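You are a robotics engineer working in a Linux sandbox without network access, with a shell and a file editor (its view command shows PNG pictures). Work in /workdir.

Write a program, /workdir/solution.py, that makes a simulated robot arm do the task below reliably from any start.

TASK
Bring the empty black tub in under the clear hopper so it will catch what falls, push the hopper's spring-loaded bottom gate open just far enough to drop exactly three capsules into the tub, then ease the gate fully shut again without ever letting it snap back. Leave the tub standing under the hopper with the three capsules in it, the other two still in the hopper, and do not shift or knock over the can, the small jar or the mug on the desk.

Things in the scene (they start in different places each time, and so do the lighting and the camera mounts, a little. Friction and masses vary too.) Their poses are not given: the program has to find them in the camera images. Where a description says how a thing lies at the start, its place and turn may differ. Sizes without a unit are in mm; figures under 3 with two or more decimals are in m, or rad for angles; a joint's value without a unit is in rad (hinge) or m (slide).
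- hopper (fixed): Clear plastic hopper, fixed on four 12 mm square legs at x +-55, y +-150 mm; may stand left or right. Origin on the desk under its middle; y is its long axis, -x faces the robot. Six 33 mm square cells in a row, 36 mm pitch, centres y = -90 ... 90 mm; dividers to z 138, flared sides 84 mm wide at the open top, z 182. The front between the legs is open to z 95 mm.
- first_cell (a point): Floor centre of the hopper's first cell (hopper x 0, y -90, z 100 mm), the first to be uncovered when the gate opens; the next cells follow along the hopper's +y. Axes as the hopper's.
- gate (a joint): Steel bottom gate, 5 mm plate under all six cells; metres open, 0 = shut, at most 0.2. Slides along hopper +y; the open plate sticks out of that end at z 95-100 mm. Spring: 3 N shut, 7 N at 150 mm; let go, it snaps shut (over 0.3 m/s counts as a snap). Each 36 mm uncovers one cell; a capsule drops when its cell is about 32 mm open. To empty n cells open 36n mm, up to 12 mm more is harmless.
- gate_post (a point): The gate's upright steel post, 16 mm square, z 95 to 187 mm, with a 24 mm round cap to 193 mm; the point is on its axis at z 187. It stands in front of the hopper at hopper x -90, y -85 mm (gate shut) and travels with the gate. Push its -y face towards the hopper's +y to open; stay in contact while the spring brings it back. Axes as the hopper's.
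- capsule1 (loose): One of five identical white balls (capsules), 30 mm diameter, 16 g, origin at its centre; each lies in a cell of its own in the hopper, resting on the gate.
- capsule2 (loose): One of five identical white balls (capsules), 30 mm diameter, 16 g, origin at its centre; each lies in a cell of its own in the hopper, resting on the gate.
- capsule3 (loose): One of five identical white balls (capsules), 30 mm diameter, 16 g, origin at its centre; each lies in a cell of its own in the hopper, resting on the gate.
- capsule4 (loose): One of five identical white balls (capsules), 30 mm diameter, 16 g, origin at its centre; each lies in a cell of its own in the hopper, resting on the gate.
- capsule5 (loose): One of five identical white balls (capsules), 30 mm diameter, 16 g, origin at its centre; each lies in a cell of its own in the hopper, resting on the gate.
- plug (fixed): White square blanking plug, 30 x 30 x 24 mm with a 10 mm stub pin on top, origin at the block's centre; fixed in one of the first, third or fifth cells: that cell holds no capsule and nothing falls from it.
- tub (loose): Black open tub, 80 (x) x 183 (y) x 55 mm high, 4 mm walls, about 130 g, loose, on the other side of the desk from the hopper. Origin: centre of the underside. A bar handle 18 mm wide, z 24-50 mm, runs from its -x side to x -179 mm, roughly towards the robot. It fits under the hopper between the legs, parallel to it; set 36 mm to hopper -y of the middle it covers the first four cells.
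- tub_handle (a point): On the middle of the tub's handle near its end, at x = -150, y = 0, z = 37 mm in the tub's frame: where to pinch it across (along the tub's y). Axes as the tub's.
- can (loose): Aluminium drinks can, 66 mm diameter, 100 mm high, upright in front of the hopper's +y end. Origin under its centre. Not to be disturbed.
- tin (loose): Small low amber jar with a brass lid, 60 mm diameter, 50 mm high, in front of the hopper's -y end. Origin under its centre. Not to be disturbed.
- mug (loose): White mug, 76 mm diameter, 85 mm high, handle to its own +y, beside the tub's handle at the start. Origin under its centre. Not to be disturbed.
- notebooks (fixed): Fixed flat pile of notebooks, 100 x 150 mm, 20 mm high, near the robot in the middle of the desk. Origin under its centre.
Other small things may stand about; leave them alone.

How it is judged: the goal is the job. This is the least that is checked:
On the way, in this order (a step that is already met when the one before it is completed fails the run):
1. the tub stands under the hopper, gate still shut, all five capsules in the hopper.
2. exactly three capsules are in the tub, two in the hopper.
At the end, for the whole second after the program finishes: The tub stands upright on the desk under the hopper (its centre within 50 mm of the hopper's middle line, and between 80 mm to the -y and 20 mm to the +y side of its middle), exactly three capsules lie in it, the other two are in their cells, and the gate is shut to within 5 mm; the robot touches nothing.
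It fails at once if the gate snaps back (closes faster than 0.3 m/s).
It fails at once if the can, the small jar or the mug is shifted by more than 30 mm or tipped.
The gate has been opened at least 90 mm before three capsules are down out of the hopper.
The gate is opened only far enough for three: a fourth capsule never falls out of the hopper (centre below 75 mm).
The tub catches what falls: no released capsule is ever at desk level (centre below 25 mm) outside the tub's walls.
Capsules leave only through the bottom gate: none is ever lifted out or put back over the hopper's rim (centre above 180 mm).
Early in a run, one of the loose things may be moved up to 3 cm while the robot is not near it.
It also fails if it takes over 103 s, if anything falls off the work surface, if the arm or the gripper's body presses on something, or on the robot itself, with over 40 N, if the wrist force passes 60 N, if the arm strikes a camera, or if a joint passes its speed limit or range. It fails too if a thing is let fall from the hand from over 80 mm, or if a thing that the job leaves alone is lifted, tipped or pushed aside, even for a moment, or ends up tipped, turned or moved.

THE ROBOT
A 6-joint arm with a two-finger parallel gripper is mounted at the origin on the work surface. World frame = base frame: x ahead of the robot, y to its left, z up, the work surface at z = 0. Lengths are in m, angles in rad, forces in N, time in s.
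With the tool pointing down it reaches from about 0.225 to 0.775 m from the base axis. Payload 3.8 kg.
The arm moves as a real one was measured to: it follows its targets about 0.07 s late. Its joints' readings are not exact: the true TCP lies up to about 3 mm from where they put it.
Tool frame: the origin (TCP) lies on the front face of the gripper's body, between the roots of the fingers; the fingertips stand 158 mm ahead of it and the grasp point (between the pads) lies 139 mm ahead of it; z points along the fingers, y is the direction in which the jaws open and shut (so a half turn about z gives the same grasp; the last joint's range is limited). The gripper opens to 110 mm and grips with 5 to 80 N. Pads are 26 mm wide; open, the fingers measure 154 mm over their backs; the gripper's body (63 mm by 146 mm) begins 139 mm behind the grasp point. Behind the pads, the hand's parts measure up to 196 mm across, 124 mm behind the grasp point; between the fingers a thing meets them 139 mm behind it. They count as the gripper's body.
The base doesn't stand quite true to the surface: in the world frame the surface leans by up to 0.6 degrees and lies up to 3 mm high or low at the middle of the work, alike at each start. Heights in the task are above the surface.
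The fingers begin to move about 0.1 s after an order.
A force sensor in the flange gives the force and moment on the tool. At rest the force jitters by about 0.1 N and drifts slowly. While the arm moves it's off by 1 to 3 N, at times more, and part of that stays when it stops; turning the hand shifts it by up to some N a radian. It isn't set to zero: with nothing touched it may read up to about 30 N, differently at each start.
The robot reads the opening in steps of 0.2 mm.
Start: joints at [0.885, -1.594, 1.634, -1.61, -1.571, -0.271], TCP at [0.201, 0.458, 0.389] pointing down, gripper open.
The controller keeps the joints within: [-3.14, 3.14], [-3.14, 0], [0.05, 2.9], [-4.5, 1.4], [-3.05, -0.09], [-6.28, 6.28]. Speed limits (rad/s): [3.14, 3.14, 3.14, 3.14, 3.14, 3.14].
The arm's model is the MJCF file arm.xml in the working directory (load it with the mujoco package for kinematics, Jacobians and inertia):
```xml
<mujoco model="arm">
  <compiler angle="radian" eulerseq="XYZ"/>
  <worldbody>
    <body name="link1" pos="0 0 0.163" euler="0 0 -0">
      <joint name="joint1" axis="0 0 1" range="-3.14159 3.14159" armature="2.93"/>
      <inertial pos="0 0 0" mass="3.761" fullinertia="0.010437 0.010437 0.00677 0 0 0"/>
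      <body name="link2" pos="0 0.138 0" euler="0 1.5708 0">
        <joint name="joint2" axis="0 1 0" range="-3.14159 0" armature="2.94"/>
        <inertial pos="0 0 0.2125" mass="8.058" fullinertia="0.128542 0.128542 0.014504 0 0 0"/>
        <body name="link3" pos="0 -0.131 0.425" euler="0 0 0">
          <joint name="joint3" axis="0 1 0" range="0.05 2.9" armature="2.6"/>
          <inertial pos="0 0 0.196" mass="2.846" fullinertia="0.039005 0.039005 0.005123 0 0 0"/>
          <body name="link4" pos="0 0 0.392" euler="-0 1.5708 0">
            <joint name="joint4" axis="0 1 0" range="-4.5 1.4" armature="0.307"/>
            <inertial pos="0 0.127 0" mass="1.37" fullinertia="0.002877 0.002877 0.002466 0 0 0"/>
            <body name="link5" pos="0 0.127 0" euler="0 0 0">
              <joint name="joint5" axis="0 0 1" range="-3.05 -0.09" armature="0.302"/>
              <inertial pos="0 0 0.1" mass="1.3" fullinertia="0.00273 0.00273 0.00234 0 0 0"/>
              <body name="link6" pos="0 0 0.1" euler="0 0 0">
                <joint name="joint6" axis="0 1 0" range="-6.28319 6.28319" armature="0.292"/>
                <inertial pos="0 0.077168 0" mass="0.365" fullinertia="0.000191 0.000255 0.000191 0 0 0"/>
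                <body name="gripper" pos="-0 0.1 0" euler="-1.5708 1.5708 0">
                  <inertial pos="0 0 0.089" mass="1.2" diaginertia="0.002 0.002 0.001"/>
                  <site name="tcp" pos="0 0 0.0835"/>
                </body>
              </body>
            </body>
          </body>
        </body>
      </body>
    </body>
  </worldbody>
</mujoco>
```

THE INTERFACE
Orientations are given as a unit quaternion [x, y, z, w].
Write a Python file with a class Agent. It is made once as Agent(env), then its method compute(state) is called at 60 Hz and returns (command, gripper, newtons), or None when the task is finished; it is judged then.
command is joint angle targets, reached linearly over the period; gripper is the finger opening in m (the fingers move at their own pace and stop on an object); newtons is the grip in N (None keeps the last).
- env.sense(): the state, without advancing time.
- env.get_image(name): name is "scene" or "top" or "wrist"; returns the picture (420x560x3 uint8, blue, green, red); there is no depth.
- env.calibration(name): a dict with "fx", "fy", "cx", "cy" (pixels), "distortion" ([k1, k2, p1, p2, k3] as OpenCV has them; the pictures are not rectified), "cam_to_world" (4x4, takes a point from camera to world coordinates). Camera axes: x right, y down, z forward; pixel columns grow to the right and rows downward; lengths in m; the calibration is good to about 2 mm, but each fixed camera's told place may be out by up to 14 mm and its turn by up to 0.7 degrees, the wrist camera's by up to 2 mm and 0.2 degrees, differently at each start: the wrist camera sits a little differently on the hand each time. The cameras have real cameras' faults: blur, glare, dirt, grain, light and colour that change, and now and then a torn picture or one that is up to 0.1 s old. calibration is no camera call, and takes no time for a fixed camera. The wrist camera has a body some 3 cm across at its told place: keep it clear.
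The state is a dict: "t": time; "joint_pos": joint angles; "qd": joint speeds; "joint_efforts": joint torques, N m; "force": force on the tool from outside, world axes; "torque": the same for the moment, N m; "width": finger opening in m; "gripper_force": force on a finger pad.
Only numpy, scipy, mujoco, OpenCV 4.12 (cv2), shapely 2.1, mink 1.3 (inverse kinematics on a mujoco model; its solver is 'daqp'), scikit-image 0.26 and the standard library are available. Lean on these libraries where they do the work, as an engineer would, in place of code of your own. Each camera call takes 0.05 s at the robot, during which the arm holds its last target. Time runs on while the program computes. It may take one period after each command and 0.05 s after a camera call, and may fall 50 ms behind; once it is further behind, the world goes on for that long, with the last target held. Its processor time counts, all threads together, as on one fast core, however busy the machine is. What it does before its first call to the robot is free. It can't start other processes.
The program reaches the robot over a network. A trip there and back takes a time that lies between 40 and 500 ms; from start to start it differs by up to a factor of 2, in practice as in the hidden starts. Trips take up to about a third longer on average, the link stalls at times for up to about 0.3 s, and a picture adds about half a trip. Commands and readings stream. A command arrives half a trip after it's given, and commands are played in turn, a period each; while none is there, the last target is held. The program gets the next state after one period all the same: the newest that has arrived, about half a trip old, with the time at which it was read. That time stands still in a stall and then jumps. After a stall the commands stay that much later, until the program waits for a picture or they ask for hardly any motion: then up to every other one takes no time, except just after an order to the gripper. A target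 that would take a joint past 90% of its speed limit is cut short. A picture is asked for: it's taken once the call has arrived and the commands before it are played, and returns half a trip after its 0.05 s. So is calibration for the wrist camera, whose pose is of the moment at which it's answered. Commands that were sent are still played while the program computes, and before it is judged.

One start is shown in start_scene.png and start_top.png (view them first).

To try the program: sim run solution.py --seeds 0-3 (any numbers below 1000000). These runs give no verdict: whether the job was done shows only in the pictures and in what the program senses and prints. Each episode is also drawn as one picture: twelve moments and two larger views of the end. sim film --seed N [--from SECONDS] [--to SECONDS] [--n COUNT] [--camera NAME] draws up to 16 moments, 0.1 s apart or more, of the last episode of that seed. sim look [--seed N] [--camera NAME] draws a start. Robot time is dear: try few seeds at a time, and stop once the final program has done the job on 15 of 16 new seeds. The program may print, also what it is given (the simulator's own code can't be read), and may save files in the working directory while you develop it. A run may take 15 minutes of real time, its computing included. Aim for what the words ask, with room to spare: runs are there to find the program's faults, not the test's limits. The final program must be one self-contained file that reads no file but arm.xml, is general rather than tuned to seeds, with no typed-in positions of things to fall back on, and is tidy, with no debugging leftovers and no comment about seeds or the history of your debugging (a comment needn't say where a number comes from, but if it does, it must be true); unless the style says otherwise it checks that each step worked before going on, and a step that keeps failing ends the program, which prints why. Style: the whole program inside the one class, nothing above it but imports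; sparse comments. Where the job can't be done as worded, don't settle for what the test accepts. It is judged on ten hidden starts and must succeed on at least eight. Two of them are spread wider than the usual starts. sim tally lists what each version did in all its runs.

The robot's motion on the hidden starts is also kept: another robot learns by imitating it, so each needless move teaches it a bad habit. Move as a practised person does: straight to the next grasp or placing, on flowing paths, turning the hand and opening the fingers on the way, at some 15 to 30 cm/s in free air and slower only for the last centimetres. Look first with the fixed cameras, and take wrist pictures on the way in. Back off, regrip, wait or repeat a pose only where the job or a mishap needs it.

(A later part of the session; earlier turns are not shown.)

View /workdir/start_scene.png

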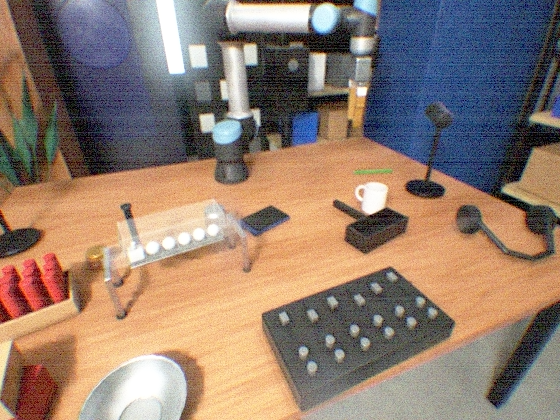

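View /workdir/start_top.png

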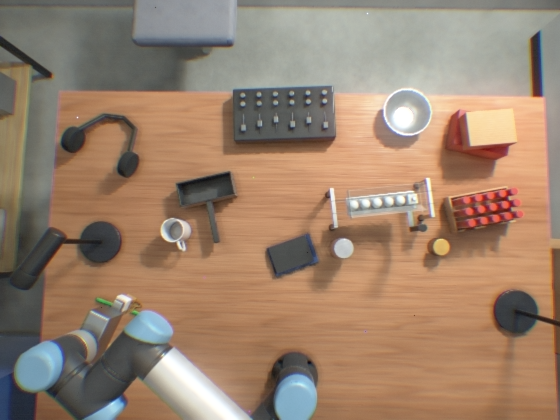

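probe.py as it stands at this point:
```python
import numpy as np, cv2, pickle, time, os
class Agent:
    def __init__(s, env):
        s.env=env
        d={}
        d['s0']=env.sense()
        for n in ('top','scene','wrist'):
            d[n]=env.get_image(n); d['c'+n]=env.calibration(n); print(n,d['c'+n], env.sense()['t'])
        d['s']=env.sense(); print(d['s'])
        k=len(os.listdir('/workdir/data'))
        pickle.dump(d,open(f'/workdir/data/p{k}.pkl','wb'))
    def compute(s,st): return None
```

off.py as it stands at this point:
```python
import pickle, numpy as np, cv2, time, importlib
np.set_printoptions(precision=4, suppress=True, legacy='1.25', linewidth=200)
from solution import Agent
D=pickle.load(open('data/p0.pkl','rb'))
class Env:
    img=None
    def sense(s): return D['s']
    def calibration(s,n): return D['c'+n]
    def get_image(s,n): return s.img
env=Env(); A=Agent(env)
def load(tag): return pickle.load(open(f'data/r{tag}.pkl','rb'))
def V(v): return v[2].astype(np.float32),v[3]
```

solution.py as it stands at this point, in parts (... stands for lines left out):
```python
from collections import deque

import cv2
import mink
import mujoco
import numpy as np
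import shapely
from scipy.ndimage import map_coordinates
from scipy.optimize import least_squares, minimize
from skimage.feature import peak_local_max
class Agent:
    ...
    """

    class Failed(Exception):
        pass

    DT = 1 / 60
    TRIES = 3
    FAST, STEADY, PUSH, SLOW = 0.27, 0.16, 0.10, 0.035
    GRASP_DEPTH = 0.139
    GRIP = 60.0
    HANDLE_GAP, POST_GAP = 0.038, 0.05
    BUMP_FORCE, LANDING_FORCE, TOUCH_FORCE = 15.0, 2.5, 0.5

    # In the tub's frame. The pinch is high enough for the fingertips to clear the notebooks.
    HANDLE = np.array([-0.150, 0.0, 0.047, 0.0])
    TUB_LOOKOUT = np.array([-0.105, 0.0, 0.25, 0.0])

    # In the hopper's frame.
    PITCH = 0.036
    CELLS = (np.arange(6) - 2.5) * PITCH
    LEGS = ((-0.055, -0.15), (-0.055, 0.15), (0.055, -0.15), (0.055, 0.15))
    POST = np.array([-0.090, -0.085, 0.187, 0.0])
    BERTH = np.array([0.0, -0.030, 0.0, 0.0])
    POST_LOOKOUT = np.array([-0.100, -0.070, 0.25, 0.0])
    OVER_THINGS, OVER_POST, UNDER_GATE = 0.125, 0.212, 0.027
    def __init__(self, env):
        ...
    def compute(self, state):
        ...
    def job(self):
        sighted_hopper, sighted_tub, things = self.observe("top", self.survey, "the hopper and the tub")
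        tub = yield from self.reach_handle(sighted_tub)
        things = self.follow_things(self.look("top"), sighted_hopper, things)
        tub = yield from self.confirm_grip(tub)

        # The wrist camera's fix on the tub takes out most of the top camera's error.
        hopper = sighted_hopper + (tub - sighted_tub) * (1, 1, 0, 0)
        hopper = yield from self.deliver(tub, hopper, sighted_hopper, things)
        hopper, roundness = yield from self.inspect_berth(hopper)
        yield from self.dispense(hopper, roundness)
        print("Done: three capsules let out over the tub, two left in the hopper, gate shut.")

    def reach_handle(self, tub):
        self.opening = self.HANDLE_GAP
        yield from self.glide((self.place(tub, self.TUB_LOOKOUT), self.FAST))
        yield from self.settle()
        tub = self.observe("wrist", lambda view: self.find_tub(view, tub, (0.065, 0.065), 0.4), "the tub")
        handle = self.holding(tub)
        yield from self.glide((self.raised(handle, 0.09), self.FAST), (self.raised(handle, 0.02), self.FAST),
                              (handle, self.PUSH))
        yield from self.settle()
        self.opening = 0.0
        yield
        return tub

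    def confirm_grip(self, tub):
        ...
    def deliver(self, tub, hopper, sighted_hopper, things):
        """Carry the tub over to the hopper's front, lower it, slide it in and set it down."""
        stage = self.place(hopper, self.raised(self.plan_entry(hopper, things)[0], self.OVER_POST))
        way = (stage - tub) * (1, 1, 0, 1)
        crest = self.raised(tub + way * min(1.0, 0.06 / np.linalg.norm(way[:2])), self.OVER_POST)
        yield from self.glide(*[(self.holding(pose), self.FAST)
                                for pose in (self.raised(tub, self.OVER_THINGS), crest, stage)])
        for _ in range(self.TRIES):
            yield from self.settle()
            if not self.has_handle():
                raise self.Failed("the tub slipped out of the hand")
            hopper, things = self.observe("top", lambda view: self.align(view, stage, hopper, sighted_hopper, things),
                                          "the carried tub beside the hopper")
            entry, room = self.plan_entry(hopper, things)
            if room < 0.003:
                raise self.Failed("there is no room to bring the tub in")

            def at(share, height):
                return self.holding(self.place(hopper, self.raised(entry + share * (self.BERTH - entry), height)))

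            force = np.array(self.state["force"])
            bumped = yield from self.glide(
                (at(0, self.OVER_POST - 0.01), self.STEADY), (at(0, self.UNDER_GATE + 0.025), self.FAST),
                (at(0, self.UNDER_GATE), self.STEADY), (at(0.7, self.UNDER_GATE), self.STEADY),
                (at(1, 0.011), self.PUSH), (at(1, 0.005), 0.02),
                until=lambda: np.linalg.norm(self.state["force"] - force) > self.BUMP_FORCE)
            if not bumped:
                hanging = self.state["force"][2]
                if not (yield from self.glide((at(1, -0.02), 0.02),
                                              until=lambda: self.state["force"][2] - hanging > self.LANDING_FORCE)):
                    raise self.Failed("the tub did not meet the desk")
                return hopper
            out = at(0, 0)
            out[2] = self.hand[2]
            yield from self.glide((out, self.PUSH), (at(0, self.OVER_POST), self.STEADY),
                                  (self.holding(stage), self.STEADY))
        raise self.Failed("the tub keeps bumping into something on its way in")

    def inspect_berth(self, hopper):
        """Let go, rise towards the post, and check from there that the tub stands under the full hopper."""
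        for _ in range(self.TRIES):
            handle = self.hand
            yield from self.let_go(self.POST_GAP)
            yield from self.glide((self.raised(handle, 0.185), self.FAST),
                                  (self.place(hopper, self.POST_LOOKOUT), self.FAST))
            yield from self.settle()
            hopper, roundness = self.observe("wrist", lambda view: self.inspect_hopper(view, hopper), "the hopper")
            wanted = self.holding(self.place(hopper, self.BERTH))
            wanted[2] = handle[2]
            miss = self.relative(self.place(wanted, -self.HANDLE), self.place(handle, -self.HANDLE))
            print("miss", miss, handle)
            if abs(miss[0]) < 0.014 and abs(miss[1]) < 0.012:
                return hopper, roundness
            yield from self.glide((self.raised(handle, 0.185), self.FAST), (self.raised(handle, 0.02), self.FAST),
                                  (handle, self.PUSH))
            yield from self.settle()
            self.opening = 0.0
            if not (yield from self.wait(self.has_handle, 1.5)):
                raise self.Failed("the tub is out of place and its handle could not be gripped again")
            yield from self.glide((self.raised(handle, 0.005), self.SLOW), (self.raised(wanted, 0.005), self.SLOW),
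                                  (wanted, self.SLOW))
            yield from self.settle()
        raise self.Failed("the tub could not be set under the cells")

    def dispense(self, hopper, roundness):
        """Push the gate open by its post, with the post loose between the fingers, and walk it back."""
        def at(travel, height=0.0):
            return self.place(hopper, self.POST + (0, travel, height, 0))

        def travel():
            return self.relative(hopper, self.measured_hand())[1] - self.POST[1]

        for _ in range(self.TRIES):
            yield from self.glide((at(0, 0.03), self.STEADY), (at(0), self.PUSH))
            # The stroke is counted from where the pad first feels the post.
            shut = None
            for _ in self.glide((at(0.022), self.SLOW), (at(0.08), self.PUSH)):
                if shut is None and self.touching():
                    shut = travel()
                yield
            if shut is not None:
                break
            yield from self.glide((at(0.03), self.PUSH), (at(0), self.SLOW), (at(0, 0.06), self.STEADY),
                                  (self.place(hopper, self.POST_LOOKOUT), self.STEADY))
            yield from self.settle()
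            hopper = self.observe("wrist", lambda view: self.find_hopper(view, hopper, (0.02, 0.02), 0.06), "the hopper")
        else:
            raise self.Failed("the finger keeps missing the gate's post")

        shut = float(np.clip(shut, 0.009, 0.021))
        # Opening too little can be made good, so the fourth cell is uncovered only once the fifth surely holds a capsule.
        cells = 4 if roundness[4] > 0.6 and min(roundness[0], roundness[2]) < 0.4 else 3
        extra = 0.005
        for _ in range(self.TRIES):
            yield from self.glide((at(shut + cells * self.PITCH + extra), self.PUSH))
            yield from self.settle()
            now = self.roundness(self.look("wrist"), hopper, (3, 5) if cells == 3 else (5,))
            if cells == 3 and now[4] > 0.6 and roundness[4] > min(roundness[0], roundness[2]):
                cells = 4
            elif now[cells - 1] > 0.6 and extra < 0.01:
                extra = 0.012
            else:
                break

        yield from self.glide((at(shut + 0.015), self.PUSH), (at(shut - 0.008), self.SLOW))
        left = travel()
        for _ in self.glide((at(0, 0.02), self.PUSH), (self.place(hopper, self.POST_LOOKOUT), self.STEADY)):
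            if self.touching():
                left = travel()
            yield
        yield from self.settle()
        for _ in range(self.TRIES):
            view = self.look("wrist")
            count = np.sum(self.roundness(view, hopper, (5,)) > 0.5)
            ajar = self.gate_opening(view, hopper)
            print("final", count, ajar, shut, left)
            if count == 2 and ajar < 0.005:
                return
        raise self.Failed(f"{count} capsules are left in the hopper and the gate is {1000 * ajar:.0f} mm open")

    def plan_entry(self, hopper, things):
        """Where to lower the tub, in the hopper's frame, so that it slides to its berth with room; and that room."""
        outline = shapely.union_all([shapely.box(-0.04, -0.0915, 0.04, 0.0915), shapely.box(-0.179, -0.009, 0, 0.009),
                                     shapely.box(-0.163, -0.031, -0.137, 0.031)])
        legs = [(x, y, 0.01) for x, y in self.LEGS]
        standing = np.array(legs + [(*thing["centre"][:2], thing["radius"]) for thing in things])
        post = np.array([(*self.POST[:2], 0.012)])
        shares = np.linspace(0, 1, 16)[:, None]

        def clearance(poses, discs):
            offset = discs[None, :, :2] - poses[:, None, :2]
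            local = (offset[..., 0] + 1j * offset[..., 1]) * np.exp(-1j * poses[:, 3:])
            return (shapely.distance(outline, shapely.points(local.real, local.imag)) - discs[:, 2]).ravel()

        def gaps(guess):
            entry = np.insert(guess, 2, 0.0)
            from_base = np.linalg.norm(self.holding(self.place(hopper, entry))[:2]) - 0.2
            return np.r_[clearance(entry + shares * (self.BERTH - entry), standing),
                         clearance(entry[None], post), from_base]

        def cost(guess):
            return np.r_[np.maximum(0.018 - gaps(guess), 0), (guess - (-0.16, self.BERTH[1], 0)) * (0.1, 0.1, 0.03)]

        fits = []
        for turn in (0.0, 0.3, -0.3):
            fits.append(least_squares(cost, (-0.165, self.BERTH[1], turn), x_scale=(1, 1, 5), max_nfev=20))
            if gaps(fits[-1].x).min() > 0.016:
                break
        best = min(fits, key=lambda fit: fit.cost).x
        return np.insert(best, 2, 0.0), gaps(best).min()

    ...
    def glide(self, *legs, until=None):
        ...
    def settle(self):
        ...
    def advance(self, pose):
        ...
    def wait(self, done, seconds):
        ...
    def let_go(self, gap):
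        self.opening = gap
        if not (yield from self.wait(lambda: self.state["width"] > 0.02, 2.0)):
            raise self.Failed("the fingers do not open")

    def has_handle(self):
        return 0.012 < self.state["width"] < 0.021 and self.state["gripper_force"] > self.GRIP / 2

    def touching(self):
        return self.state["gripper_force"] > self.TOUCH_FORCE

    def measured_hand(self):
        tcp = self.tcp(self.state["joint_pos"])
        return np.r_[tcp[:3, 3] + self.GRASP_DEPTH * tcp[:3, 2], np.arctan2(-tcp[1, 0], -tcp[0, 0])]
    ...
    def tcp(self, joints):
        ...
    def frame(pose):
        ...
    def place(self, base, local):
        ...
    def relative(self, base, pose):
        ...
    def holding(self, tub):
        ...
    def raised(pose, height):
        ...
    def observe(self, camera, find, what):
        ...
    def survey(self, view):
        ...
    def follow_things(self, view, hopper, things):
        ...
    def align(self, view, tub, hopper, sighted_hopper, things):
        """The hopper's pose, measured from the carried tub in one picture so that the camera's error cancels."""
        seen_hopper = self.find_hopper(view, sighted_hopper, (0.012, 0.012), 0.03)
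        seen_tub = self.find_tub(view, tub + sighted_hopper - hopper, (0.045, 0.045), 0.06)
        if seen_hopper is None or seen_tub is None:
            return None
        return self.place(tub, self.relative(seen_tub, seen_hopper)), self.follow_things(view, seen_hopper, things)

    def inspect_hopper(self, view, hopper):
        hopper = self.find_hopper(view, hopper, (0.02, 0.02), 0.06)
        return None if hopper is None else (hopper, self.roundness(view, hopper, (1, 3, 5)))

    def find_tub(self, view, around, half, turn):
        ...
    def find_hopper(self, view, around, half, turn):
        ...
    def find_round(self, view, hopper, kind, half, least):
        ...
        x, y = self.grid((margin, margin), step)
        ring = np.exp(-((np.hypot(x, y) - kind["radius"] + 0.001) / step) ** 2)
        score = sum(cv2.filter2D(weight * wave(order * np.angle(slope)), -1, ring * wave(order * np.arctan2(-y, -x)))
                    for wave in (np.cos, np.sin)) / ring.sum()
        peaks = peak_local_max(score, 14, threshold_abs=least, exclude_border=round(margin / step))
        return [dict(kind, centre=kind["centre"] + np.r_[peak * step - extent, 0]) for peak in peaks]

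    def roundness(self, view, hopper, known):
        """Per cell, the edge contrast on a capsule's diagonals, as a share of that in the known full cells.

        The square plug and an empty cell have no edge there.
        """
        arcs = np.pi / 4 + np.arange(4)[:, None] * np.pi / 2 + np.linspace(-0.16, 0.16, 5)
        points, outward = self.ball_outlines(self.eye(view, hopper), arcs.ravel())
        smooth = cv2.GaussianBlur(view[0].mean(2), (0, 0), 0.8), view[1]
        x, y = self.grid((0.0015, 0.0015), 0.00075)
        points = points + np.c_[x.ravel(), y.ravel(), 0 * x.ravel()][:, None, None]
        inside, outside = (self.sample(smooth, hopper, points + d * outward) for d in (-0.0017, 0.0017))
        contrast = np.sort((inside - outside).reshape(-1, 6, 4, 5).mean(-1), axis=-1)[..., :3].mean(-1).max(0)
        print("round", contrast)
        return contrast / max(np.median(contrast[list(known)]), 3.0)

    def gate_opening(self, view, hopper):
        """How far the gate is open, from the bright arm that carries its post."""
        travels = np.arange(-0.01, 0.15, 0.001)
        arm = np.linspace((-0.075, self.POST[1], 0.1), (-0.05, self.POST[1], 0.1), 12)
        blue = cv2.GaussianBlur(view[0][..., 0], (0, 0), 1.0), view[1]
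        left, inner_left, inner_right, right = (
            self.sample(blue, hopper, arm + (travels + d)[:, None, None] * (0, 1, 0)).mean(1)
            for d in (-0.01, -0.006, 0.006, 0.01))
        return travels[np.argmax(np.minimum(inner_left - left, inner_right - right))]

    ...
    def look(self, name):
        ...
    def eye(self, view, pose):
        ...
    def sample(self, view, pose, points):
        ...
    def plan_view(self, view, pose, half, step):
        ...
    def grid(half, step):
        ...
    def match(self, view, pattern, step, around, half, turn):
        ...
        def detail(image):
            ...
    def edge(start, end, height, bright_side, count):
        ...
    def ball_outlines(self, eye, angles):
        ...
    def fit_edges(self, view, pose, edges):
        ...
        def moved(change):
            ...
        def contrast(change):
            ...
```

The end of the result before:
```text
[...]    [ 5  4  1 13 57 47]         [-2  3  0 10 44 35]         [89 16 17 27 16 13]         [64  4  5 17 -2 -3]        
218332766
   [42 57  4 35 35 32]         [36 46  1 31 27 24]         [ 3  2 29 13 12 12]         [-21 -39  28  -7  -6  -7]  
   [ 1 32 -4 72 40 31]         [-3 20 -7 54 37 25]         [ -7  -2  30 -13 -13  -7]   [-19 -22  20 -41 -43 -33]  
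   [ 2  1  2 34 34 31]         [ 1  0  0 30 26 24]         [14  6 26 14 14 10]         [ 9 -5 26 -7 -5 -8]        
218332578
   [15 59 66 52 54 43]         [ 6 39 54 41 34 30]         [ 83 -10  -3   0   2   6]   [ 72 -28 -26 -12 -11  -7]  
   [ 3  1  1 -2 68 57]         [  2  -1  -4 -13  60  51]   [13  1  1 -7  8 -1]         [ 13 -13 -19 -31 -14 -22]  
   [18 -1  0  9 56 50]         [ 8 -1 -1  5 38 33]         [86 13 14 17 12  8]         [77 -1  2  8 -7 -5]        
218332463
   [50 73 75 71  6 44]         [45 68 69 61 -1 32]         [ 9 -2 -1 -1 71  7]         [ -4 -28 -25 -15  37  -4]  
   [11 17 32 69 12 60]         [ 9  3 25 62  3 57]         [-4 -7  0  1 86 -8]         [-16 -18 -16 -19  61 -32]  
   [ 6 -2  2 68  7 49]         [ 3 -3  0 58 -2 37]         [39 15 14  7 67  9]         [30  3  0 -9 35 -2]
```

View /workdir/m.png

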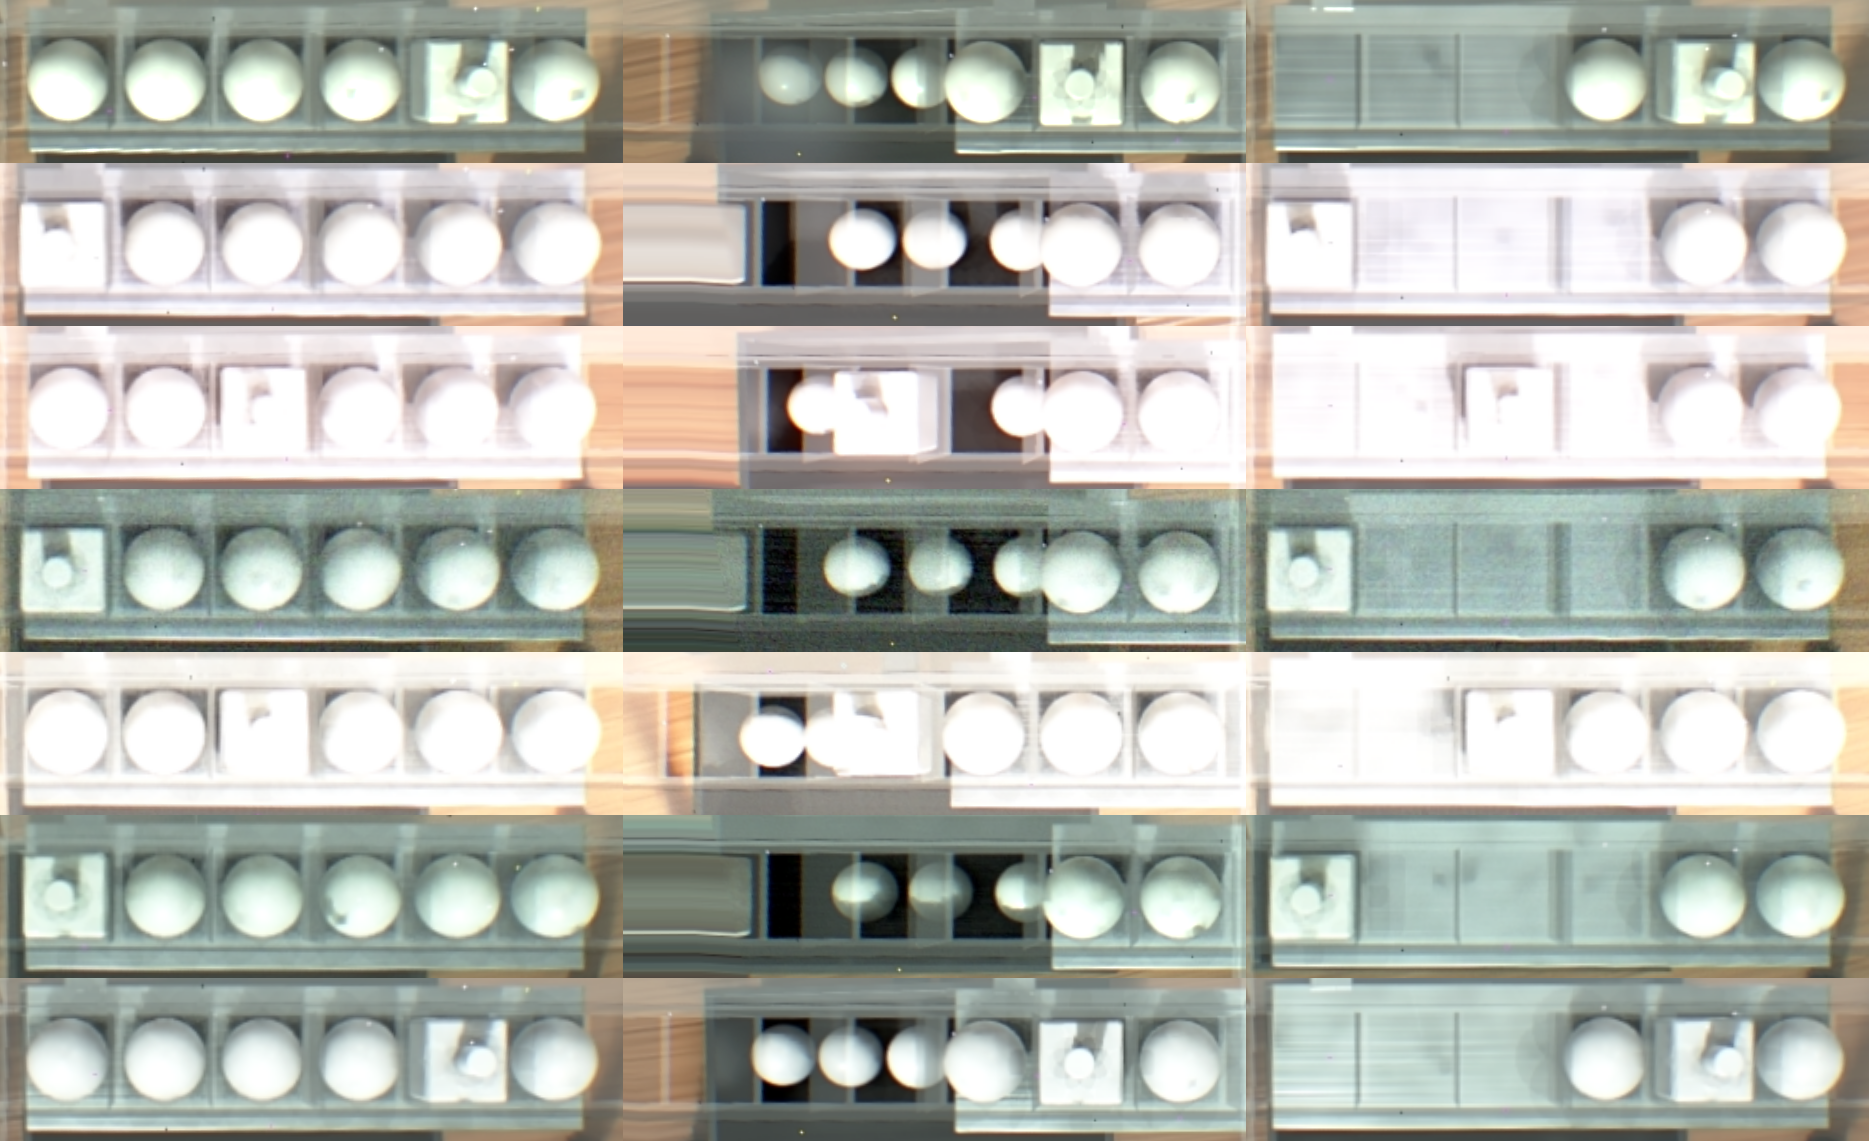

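```bash
cd /workdir; cat > probe.py <<'E'
import numpy as np, cv2, pickle, time, os
class Agent:
    def __init__(s, env):
        d=[]
        for k in range(36):
            for n in ('top','wrist'): d.append((n,env.get_image(n),env.sense()['t']))
        tag='%d'%(time.time()*1000%1e9); print(tag)
        pickle.dump(d,open(f'/workdir/data/s{tag}.pkl','wb'))
    def compute(s,st): return None
E
sim run probe.py --seeds 3,4,7 | grep -v peaks; cat > t5.py <<'E'
import glob,pickle,cv2,numpy as np
out=[]
for f in sorted(glob.glob('data/s*.pkl')):
    d=pickle.load(open(f,'rb'))
    for n in ('top','wrist'):
        ims=[x[1] for x in d if x[0]==n]; g=[cv2.GaussianBlur(i.mean(2),(0,0),1) for i in ims]; g=[(x-cv2.GaussianBlur(x,(0,0),6))/x.mean() for x in g]
        m=np.median(g,0); e=[int((abs(x-m)>.12).sum()) for x in g]; print(f,n,e)
        k=int(np.argmax(e)); out.append(np.vstack([ims[k],cv2.cvtColor((abs(g[k]-m)*1000).clip(0,255).astype(np.uint8),cv2.COLOR_GRAY2BGR)]))
cv2.imwrite('m.png',np.vstack([np.hstack(out[0::2]),np.hstack(out[1::2])]))
E
python t5.py
```

View /workdir/m.png

```text
seed 3: ran (16.0 s, 0.13 s of it while the program computed)
  printed:
    218993982
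seed 4: ran (16.06 s, 0.15 s of it while the program computed)
  printed:
    218995624
seed 7: ran (20.87 s)
  printed:
    218998780
3 run
data/s218993982.pkl top [0, 0, 0, 0, 0, 0, 0, 0, 0, 0, 0, 0, 0, 0, 0, 0, 0, 0, 0, 0, 0, 0, 0, 0, 0, 0, 0, 0, 0, 0, 0, 0, 0, 0, 0, 0]
data/s218993982.pkl wrist [0, 0, 0, 0, 0, 0, 0, 0, 0, 0, 0, 0, 0, 0, 0, 0, 0, 0, 0, 0, 0, 0, 0, 0, 0, 0, 1, 0, 0, 0, 0, 0, 0, 0, 0, 0]
data/s218995624.pkl top [0, 0, 0, 0, 0, 0, 0, 0, 0, 0, 0, 0, 0, 0, 0, 0, 0, 0, 0, 0, 0, 0, 0, 0, 0, 0, 0, 0, 0, 0, 0, 0, 0, 0, 0, 0]
data/s218995624.pkl wrist [0, 0, 0, 0, 0, 0, 0, 0, 0, 0, 0, 0, 0, 0, 0, 0, 0, 0, 0, 0, 0, 0, 0, 0, 0, 0, 0, 0, 0, 0, 0, 0, 0, 0, 0, 0]
data/s218998780.pkl top [0, 0, 0, 0, 0, 0, 0, 0, 0, 0, 0, 0, 0, 0, 0, 0, 0, 0, 0, 0, 0, 0, 0, 0, 0, 0, 0, 0, 0, 0, 0, 0, 0, 0, 0, 0]
data/s218998780.pkl wrist [9, 2, 0, 0, 0, 0, 0, 0, 0, 0, 0, 0, 0, 0, 0, 0, 0, 0, 0, 0, 0, 0, 0, 0, 0, 0, 0, 0, 0, 0, 0, 0, 0, 0, 0, 0]
```

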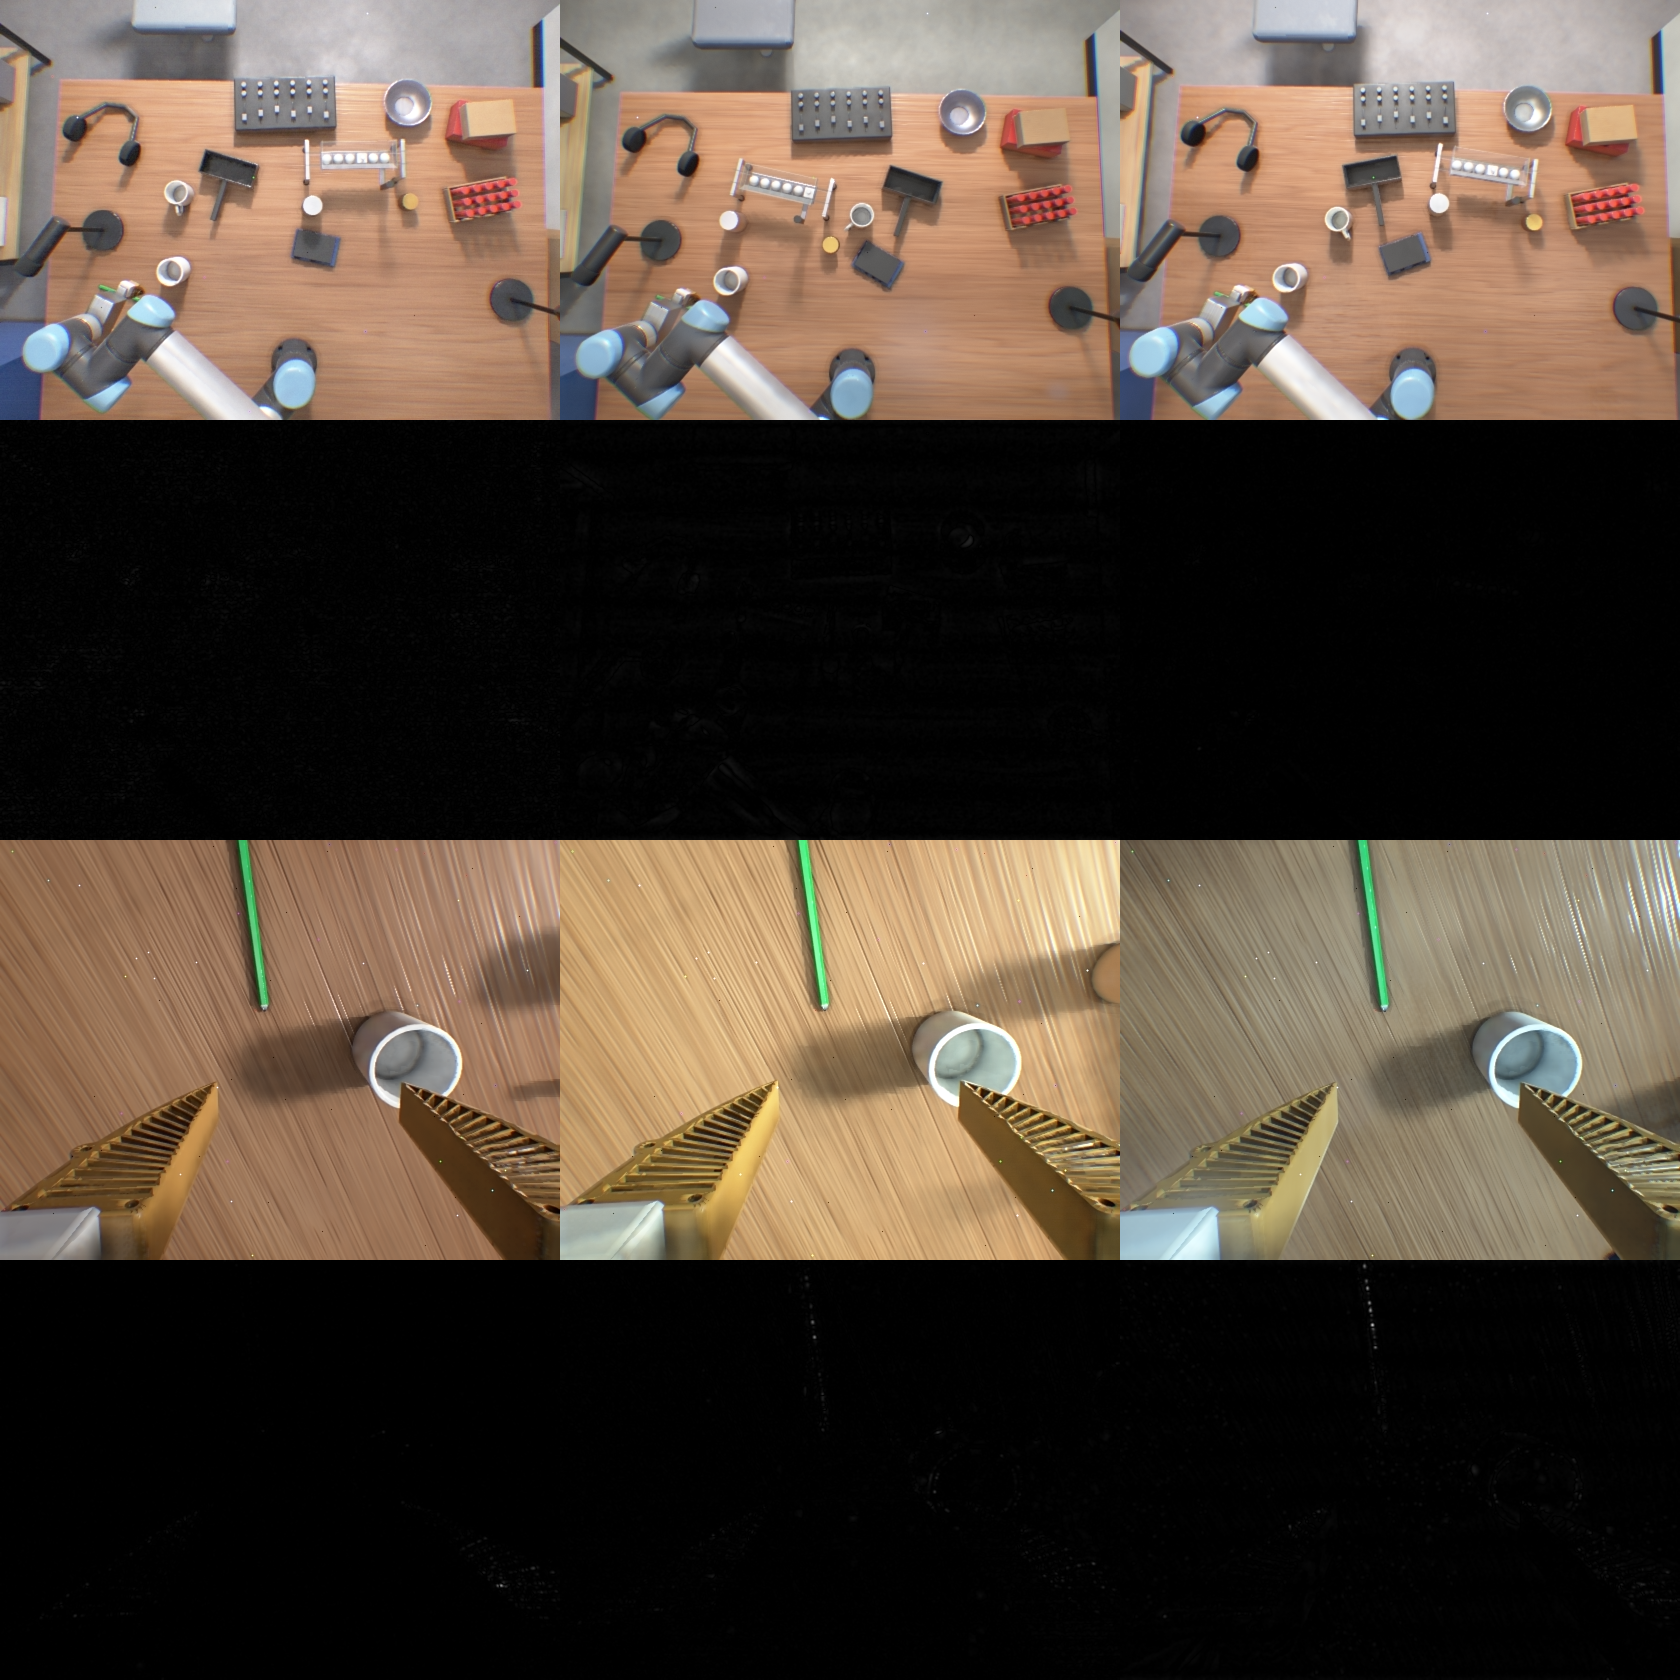

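```bash
cd /workdir; python - <<'E'
import re
s=open('solution.py').read()
def sub(a,b,new):
    global s
    i=s.index(a); j=s.index(b,i); s=s[:i]+new+s[j:]
s=s.replace("0.0, 0.047, 0.0","0.0, 0.049, 0.0")
sub('''        hopper, roundness = yield from self.inspect_berth''','''    def reach_handle''','''        hopper, capsules = yield from self.inspect_berth(hopper)
        yield from self.dispense(hopper, capsules)
        print("Done: three capsules let out over the tub, two left in the hopper, gate shut.")

''')
sub('''                (at(1, 0.011), self.PUSH)''','''            out = at(0, 0)''','''                (at(1, 0.008), self.PUSH), (at(1, 0.004), self.CREEP),
                until=lambda: np.linalg.norm(self.state["force"] - force) > self.BUMP_FORCE)
            if not bumped:
                landed = max(force[2], self.state["force"][2]) + self.LANDING_FORCE
                yield from self.glide((at(1, -0.011), self.CREEP), until=lambda: self.state["force"][2] > landed)
                self.check_hold()
                return hopper
''')
s=s.replace('''            if not self.has_handle():
                raise self.Failed("the tub slipped out of the hand")
''','''            self.check_hold()
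''')
s=s.replace('''    def touching(self):''','''    def check_hold(self):
        if not self.has_handle():
            raise self.Failed("the tub slipped out of the hand")

    def touching(self):''')
s=s.replace("FAST, STEADY, PUSH, SLOW = 0.27, 0.16, 0.10, 0.035","FAST, STEADY, PUSH, SLOW, CREEP = 0.27, 0.16, 0.10, 0.035, 0.014")
s=s.replace('hopper, roundness = self.observe','hopper, capsules = self.observe').replace("return hopper, roundness","return hopper, capsules")
s=s.replace('''            print("miss", miss, handle)\n''','')
sub('''    def dispense''','''    def plan_entry''','''    def dispense(self, hopper, capsules):
        for attempt in range(self.TRIES):
            yield from self.work_gate(hopper, capsules, 0.011 if attempt else 0.005)
            for _ in range(self.TRIES):
                view = self.look("wrist")
                hopper = self.find_hopper(view, hopper, (0.008, 0.008), 0.03, default=hopper) if attempt else hopper
                capsules, ajar = self.capsule_scores(view, hopper), self.gate_opening(view, hopper)
                left = np.sum(capsules > self.CAPSULE_SCORE)
                if left == 2 and ajar < 0.005:
                    return
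            if left < 2:
                break
        raise self.Failed(f"{left} capsules are seen in the hopper and the gate is {1000 * ajar:.0f} mm open")

    def work_gate(self, hopper, capsules, spare):
        """Push the gate open, its post loose between the fingers, walk it shut again and rise clear."""
        def at(travel, height=0.0):
            return self.place(hopper, self.POST + (0, travel, height, 0))

        def stroke(cells):
            yield from self.glide((at(shut + cells * self.PITCH + spare), self.PUSH))
            yield from self.settle()
            return self.capsule_scores(self.look("wrist"), hopper)

        # The stroke is counted from where the pad first feels the post.
        shut = None
        for _ in self.glide((at(0, 0.03), self.STEADY), (at(0), self.PUSH), (at(0.022), self.SLOW), (at(0.08), self.PUSH)):
            if shut is None and self.touching():
                shut = np.clip(self.relative(at(0), self.measured_hand())[1], 0.010, 0.023)
            yield

        if shut is not None:
            # Too short a stroke can be made good, so the fourth cell is opened only if the fifth is no plug.
            plug_comes_early = capsules[4] > self.CAPSULE_SCORE and min(capsules[0], capsules[2]) < 0
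            capsules = yield from stroke(4 if plug_comes_early else 3)
            if not plug_comes_early and capsules[4] > 3 * self.CAPSULE_SCORE:
                yield from stroke(4)
        else:
            shut = 0.017

        yield from self.glide((at(shut + 0.015), self.PUSH), (at(shut - 0.008), self.SLOW), (at(0, 0.02), self.PUSH),
                              (self.place(hopper, self.POST_LOOKOUT), self.STEADY))
        yield from self.settle()

''')
s=s.replace('''                hopper = self.find_hopper(view, hopper, (0.008, 0.008), 0.03, default=hopper) if attempt else hopper\n''','')
s=s.replace("    BUMP_FORCE,","    CAPSULE_SCORE = 3.0\n    BUMP_FORCE,")
s=s.replace("return self.place(tub, self.relative(seen_tub, seen_hopper)), self.follow","return seen_hopper + (tub - seen_tub) * (1, 1, 0, 0), self.follow")
s=s.replace("self.roundness(view, hopper, (1, 3, 5))","self.capsule_scores(view, hopper)")
sub('''    def roundness''','''    def gate_opening''','''    def capsule_scores(self, view, hopper):
        """Per cell, the contrast of a ball's outline less that of the plug's, both taken towards the corners."""
        grey = cv2.GaussianBlur(view[0].mean(2), (0, 0), 0.8), view[1]
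        x, y = self.grid((0.0015, 0.0015), 0.00075)
        play = np.c_[x.ravel(), y.ravel(), 0 * x.ravel()][:, None, None]

        def contrast(points, step):
            return self.sample(grey, hopper, points + play - step) - self.sample(grey, hopper, points + play + step)

        arcs = np.pi / 4 + np.arange(4)[:, None] * np.pi / 2 + np.linspace(-0.16, 0.16, 5)
        points, outward = self.ball_outlines(self.eye(view, hopper), arcs.ravel())
        by_arc = np.sort(contrast(points, 0.0017 * outward).reshape(-1, 6, *arcs.shape).mean(-1))
        ball = by_arc[..., :3].mean(-1).max(0)

        corners = []
        for a, b in product((-1, 1), repeat=2):
            corners += [self.edge((a * 0.015, b * 0.0105), (a * 0.015, b * 0.0135), 0.124, (-a, 0), 3),
                        self.edge((b * 0.0105, a * 0.015), (b * 0.0135, a * 0.015), 0.124, (0, -a), 3)]
        points, inward = (np.vstack(part) for part in zip(*corners))
        plug = contrast(points + self.CELLS[:, None, None] * (0, 1, 0), -0.0013 * inward).mean(-1).max(0)
        return ball - plug

''')
s=s.replace("from collections import deque\n","from collections import deque\nfrom itertools import product\n")
s=re.sub(r'        print\("(tub|hopper)", score.*\n','',s)
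open('solution.py','w').write(s)
E
cat > t6.py <<'E'
from off import *
for yaw in (-.35,-.2,0,.2,.35):
    print('yaw',yaw)
    for x in (.50,.54,.58,.62,.66):
        row=[]
        for y in (-.12,-.05,.05,.12,.2,.25,.3,.35,.4):
            h=np.array([x,y,0,yaw]); c=A.relative(h,np.array([.295,.394,0,0]))
            th=[dict(centre=np.array([-.14,.13,0]),radius=.033),dict(centre=np.array([-.14,-.183,0]),radius=.03),dict(centre=c[:3],radius=.041)]
            e,r=A.plan_entry(h,th); row.append('%3d/%5.2f'%(r*1e3,e[3]))
        print('  ',x,'  '.join(row))
for tag in ('218708542','218709317','218708618','218708672','218332766','218332578','218332463'):
    vs=[v for v in load(tag)['views'][4:] if v[0]=='wrist']; h=A.find_hopper(V(vs[0]),A.place(vs[0][4],-A.POST_LOOKOUT)*(1,1,0,1),(.02,.02),.06)
    print([A.capsule_scores(V(v),h).round().astype(int).tolist() for v in vs[:2]+vs[-1:]])
    v=V(vs[0]); E=[]
    for s in (-1,1):
        E+=[A.edge((.04,s*.005),(.04,s*.08),.055,(1,0),12),A.edge((-.04,s*.02),(-.04,s*.08),.055,(-1,0),12),A.edge((-.14,s*.009),(-.05,s*.009),.05,(0,s),16)]
    b=A.place(h,A.BERTH); su,p=A.fit_edges((v[0][...,2]-.8*v[0][...,0],v[1]),b,E); print('    ',su,A.relative(b,p))
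E
python t6.py
```

```text
yaw -0.35
   0.5  17/-0.09   17/-0.05   17/ 0.00   17/ 0.00   17/ 0.00   14/-0.07   17/ 0.15  -12/-0.00   -9/-0.24
   0.54  17/ 0.00   17/ 0.00   17/ 0.00   17/ 0.00   17/ 0.00   17/ 0.06   16/-0.13   16/ 0.04   14/-0.55
   0.58  17/ 0.00   17/ 0.00   17/ 0.00   17/ 0.00   17/ 0.00   17/ 0.13   15/-0.54   15/-0.43   17/-0.05
   0.62  17/ 0.00   17/ 0.00   17/ 0.00   17/ 0.00   17/ 0.00   16/ 0.17   15/-0.41   16/-0.20   17/-0.00
   0.66  17/ 0.00   17/ 0.00   17/ 0.00   17/ 0.00   17/ 0.00   17/ 0.00   17/-0.12   17/-0.04   17/ 0.00
yaw -0.2
   0.5  15/-0.13   16/-0.19   17/-0.03   17/ 0.00   17/ 0.00   16/-0.12  -12/ 0.09   -2/ 0.12  -18/-0.39
   0.54  17/ 0.00   17/ 0.00   17/ 0.00   17/ 0.00   17/ 0.00   17/ 0.00   11/ 0.10   18/ 0.29   16/-0.12
   0.58  17/ 0.00   17/ 0.00   17/ 0.00   17/ 0.00   17/ 0.00   17/ 0.00   16/ 0.17   16/ 0.09   16/-0.41
   0.62  17/ 0.00   17/ 0.00   17/ 0.00   17/ 0.00   17/ 0.00   17/ 0.00   16/ 0.17   15/-0.45   17/-0.21
   0.66  17/ 0.00   17/ 0.00   17/ 0.00   17/ 0.00   17/ 0.00   17/ 0.00   16/ 0.01   15/-0.19   17/-0.06
yaw 0
   0.5  17/ 0.00   14/ 0.14   16/-0.19   17/-0.03   17/ 0.00   17/ 0.00   15/-0.31  -12/ 0.26  -10/ 0.61
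   0.54  17/ 0.00   17/ 0.00   17/ 0.00   17/ 0.00   17/ 0.00   17/ 0.00   17/-0.03    5/ 0.08   17/ 0.32
   0.58  17/ 0.00   17/ 0.00   17/ 0.00   17/ 0.00   17/ 0.00   17/ 0.00   17/ 0.00   17/ 0.11   15/-0.11
   0.62  17/ 0.00   17/ 0.00   17/ 0.00   17/ 0.00   17/ 0.00   17/ 0.00   17/ 0.00   17/ 0.08   14/ 0.43
   0.66  17/ 0.00   17/ 0.00   17/ 0.00   17/ 0.00   17/ 0.00   17/ 0.00   17/ 0.00   17/ 0.00   16/-0.28
yaw 0.2
   0.5  17/ 0.00   17/ 0.00   14/ 0.14   16/-0.13   17/ 0.00   17/ 0.00   17/ 0.00    9/-0.35   10/ 0.12
   0.54  17/ 0.00   17/ 0.00   17/ 0.00   17/ 0.00   17/ 0.00   17/ 0.00   17/ 0.00   16/-0.14    2/ 0.08
   0.58  17/ 0.00   17/ 0.00   17/ 0.00   17/ 0.00   17/ 0.00   17/ 0.00   17/ 0.00   17/ 0.00   17/ 0.06
   0.62  17/ 0.00   17/ 0.00   17/ 0.00   17/ 0.00   17/ 0.00   17/ 0.00   17/ 0.00   17/ 0.00   17/ 0.00
   0.66  17/ 0.00   17/ 0.00   17/ 0.00   17/ 0.00   17/ 0.00   17/ 0.00   17/ 0.00   17/ 0.00   17/ 0.00
yaw 0.35
   0.5  17/ 0.00   17/ 0.00   17/ 0.00   18/ 0.00   17/ 0.00   17/ 0.00   17/ 0.00   16/ 0.09  -12/-0.05
   0.54  17/ 0.00   17/ 0.00   17/ 0.00   17/ 0.00   17/ 0.00   17/ 0.00   17/ 0.00   17/ 0.00   16/-0.16
   0.58  17/ 0.00   17/ 0.00   17/ 0.00   17/ 0.00   17/ 0.00   17/ 0.00   17/ 0.00   17/ 0.00   17/ 0.00
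   0.62  17/ 0.00   17/ 0.00   17/ 0.00   17/ 0.00   17/ 0.00   17/ 0.00   17/ 0.00   17/ 0.00   17/ 0.00
   0.66  17/ 0.00   17/ 0.00   17/ 0.00   17/ 0.00   17/ 0.00   17/ 0.00   17/ 0.00   17/ 0.00   17/ 0.00
[[57, 79, 84, 72, -83, 36], [5, 5, 18, 70, -103, 83], [-20, -16, -11, 50, -81, 30]]
     0.7875 [0.0065 0.0088 0.     0.0461]
[[-51, 47, 29, 30, 29, 38], [0, -17, 25, 10, 68, 52], [-51, -8, -10, -14, 26, 35]]
     0.95 [0.0049 0.0031 0.     0.0077]
[[39, 47, -27, 7, 11, 22], [15, 36, -48, 29, 78, 38], [-12, -8, -17, -11, 12, 20]]
     0.9625 [0.0043 0.0111 0.     0.026 ]
[[-84, 60, 48, 41, 39, 39], [-4, -5, 20, 22, 80, 85], [-83, -12, -16, -14, 41, 34]]
     0.95 [0.0036 0.001  0.     0.0017]
[[39, 56, -24, 23, 23, 20], [9, 34, -34, 85, 53, 37], [-13, -5, -24, 20, 20, 21]]
     0.875 [ 0.0213 -0.0003  0.      0.0001]
[[-68, 69, 69, 52, 52, 37], [-68, 54, 54, 43, 43, 40], [-68, -14, -14, -8, 44, 42]]
     0.65 [ 0.0172 -0.0008  0.      0.0003]
[[41, 75, 76, 72, -64, 37], [15, 24, 32, 68, -74, 69], [-33, -17, -12, 61, -61, 40]]
     0.8625 [0.0072 0.0039 0.     0.0178]
```

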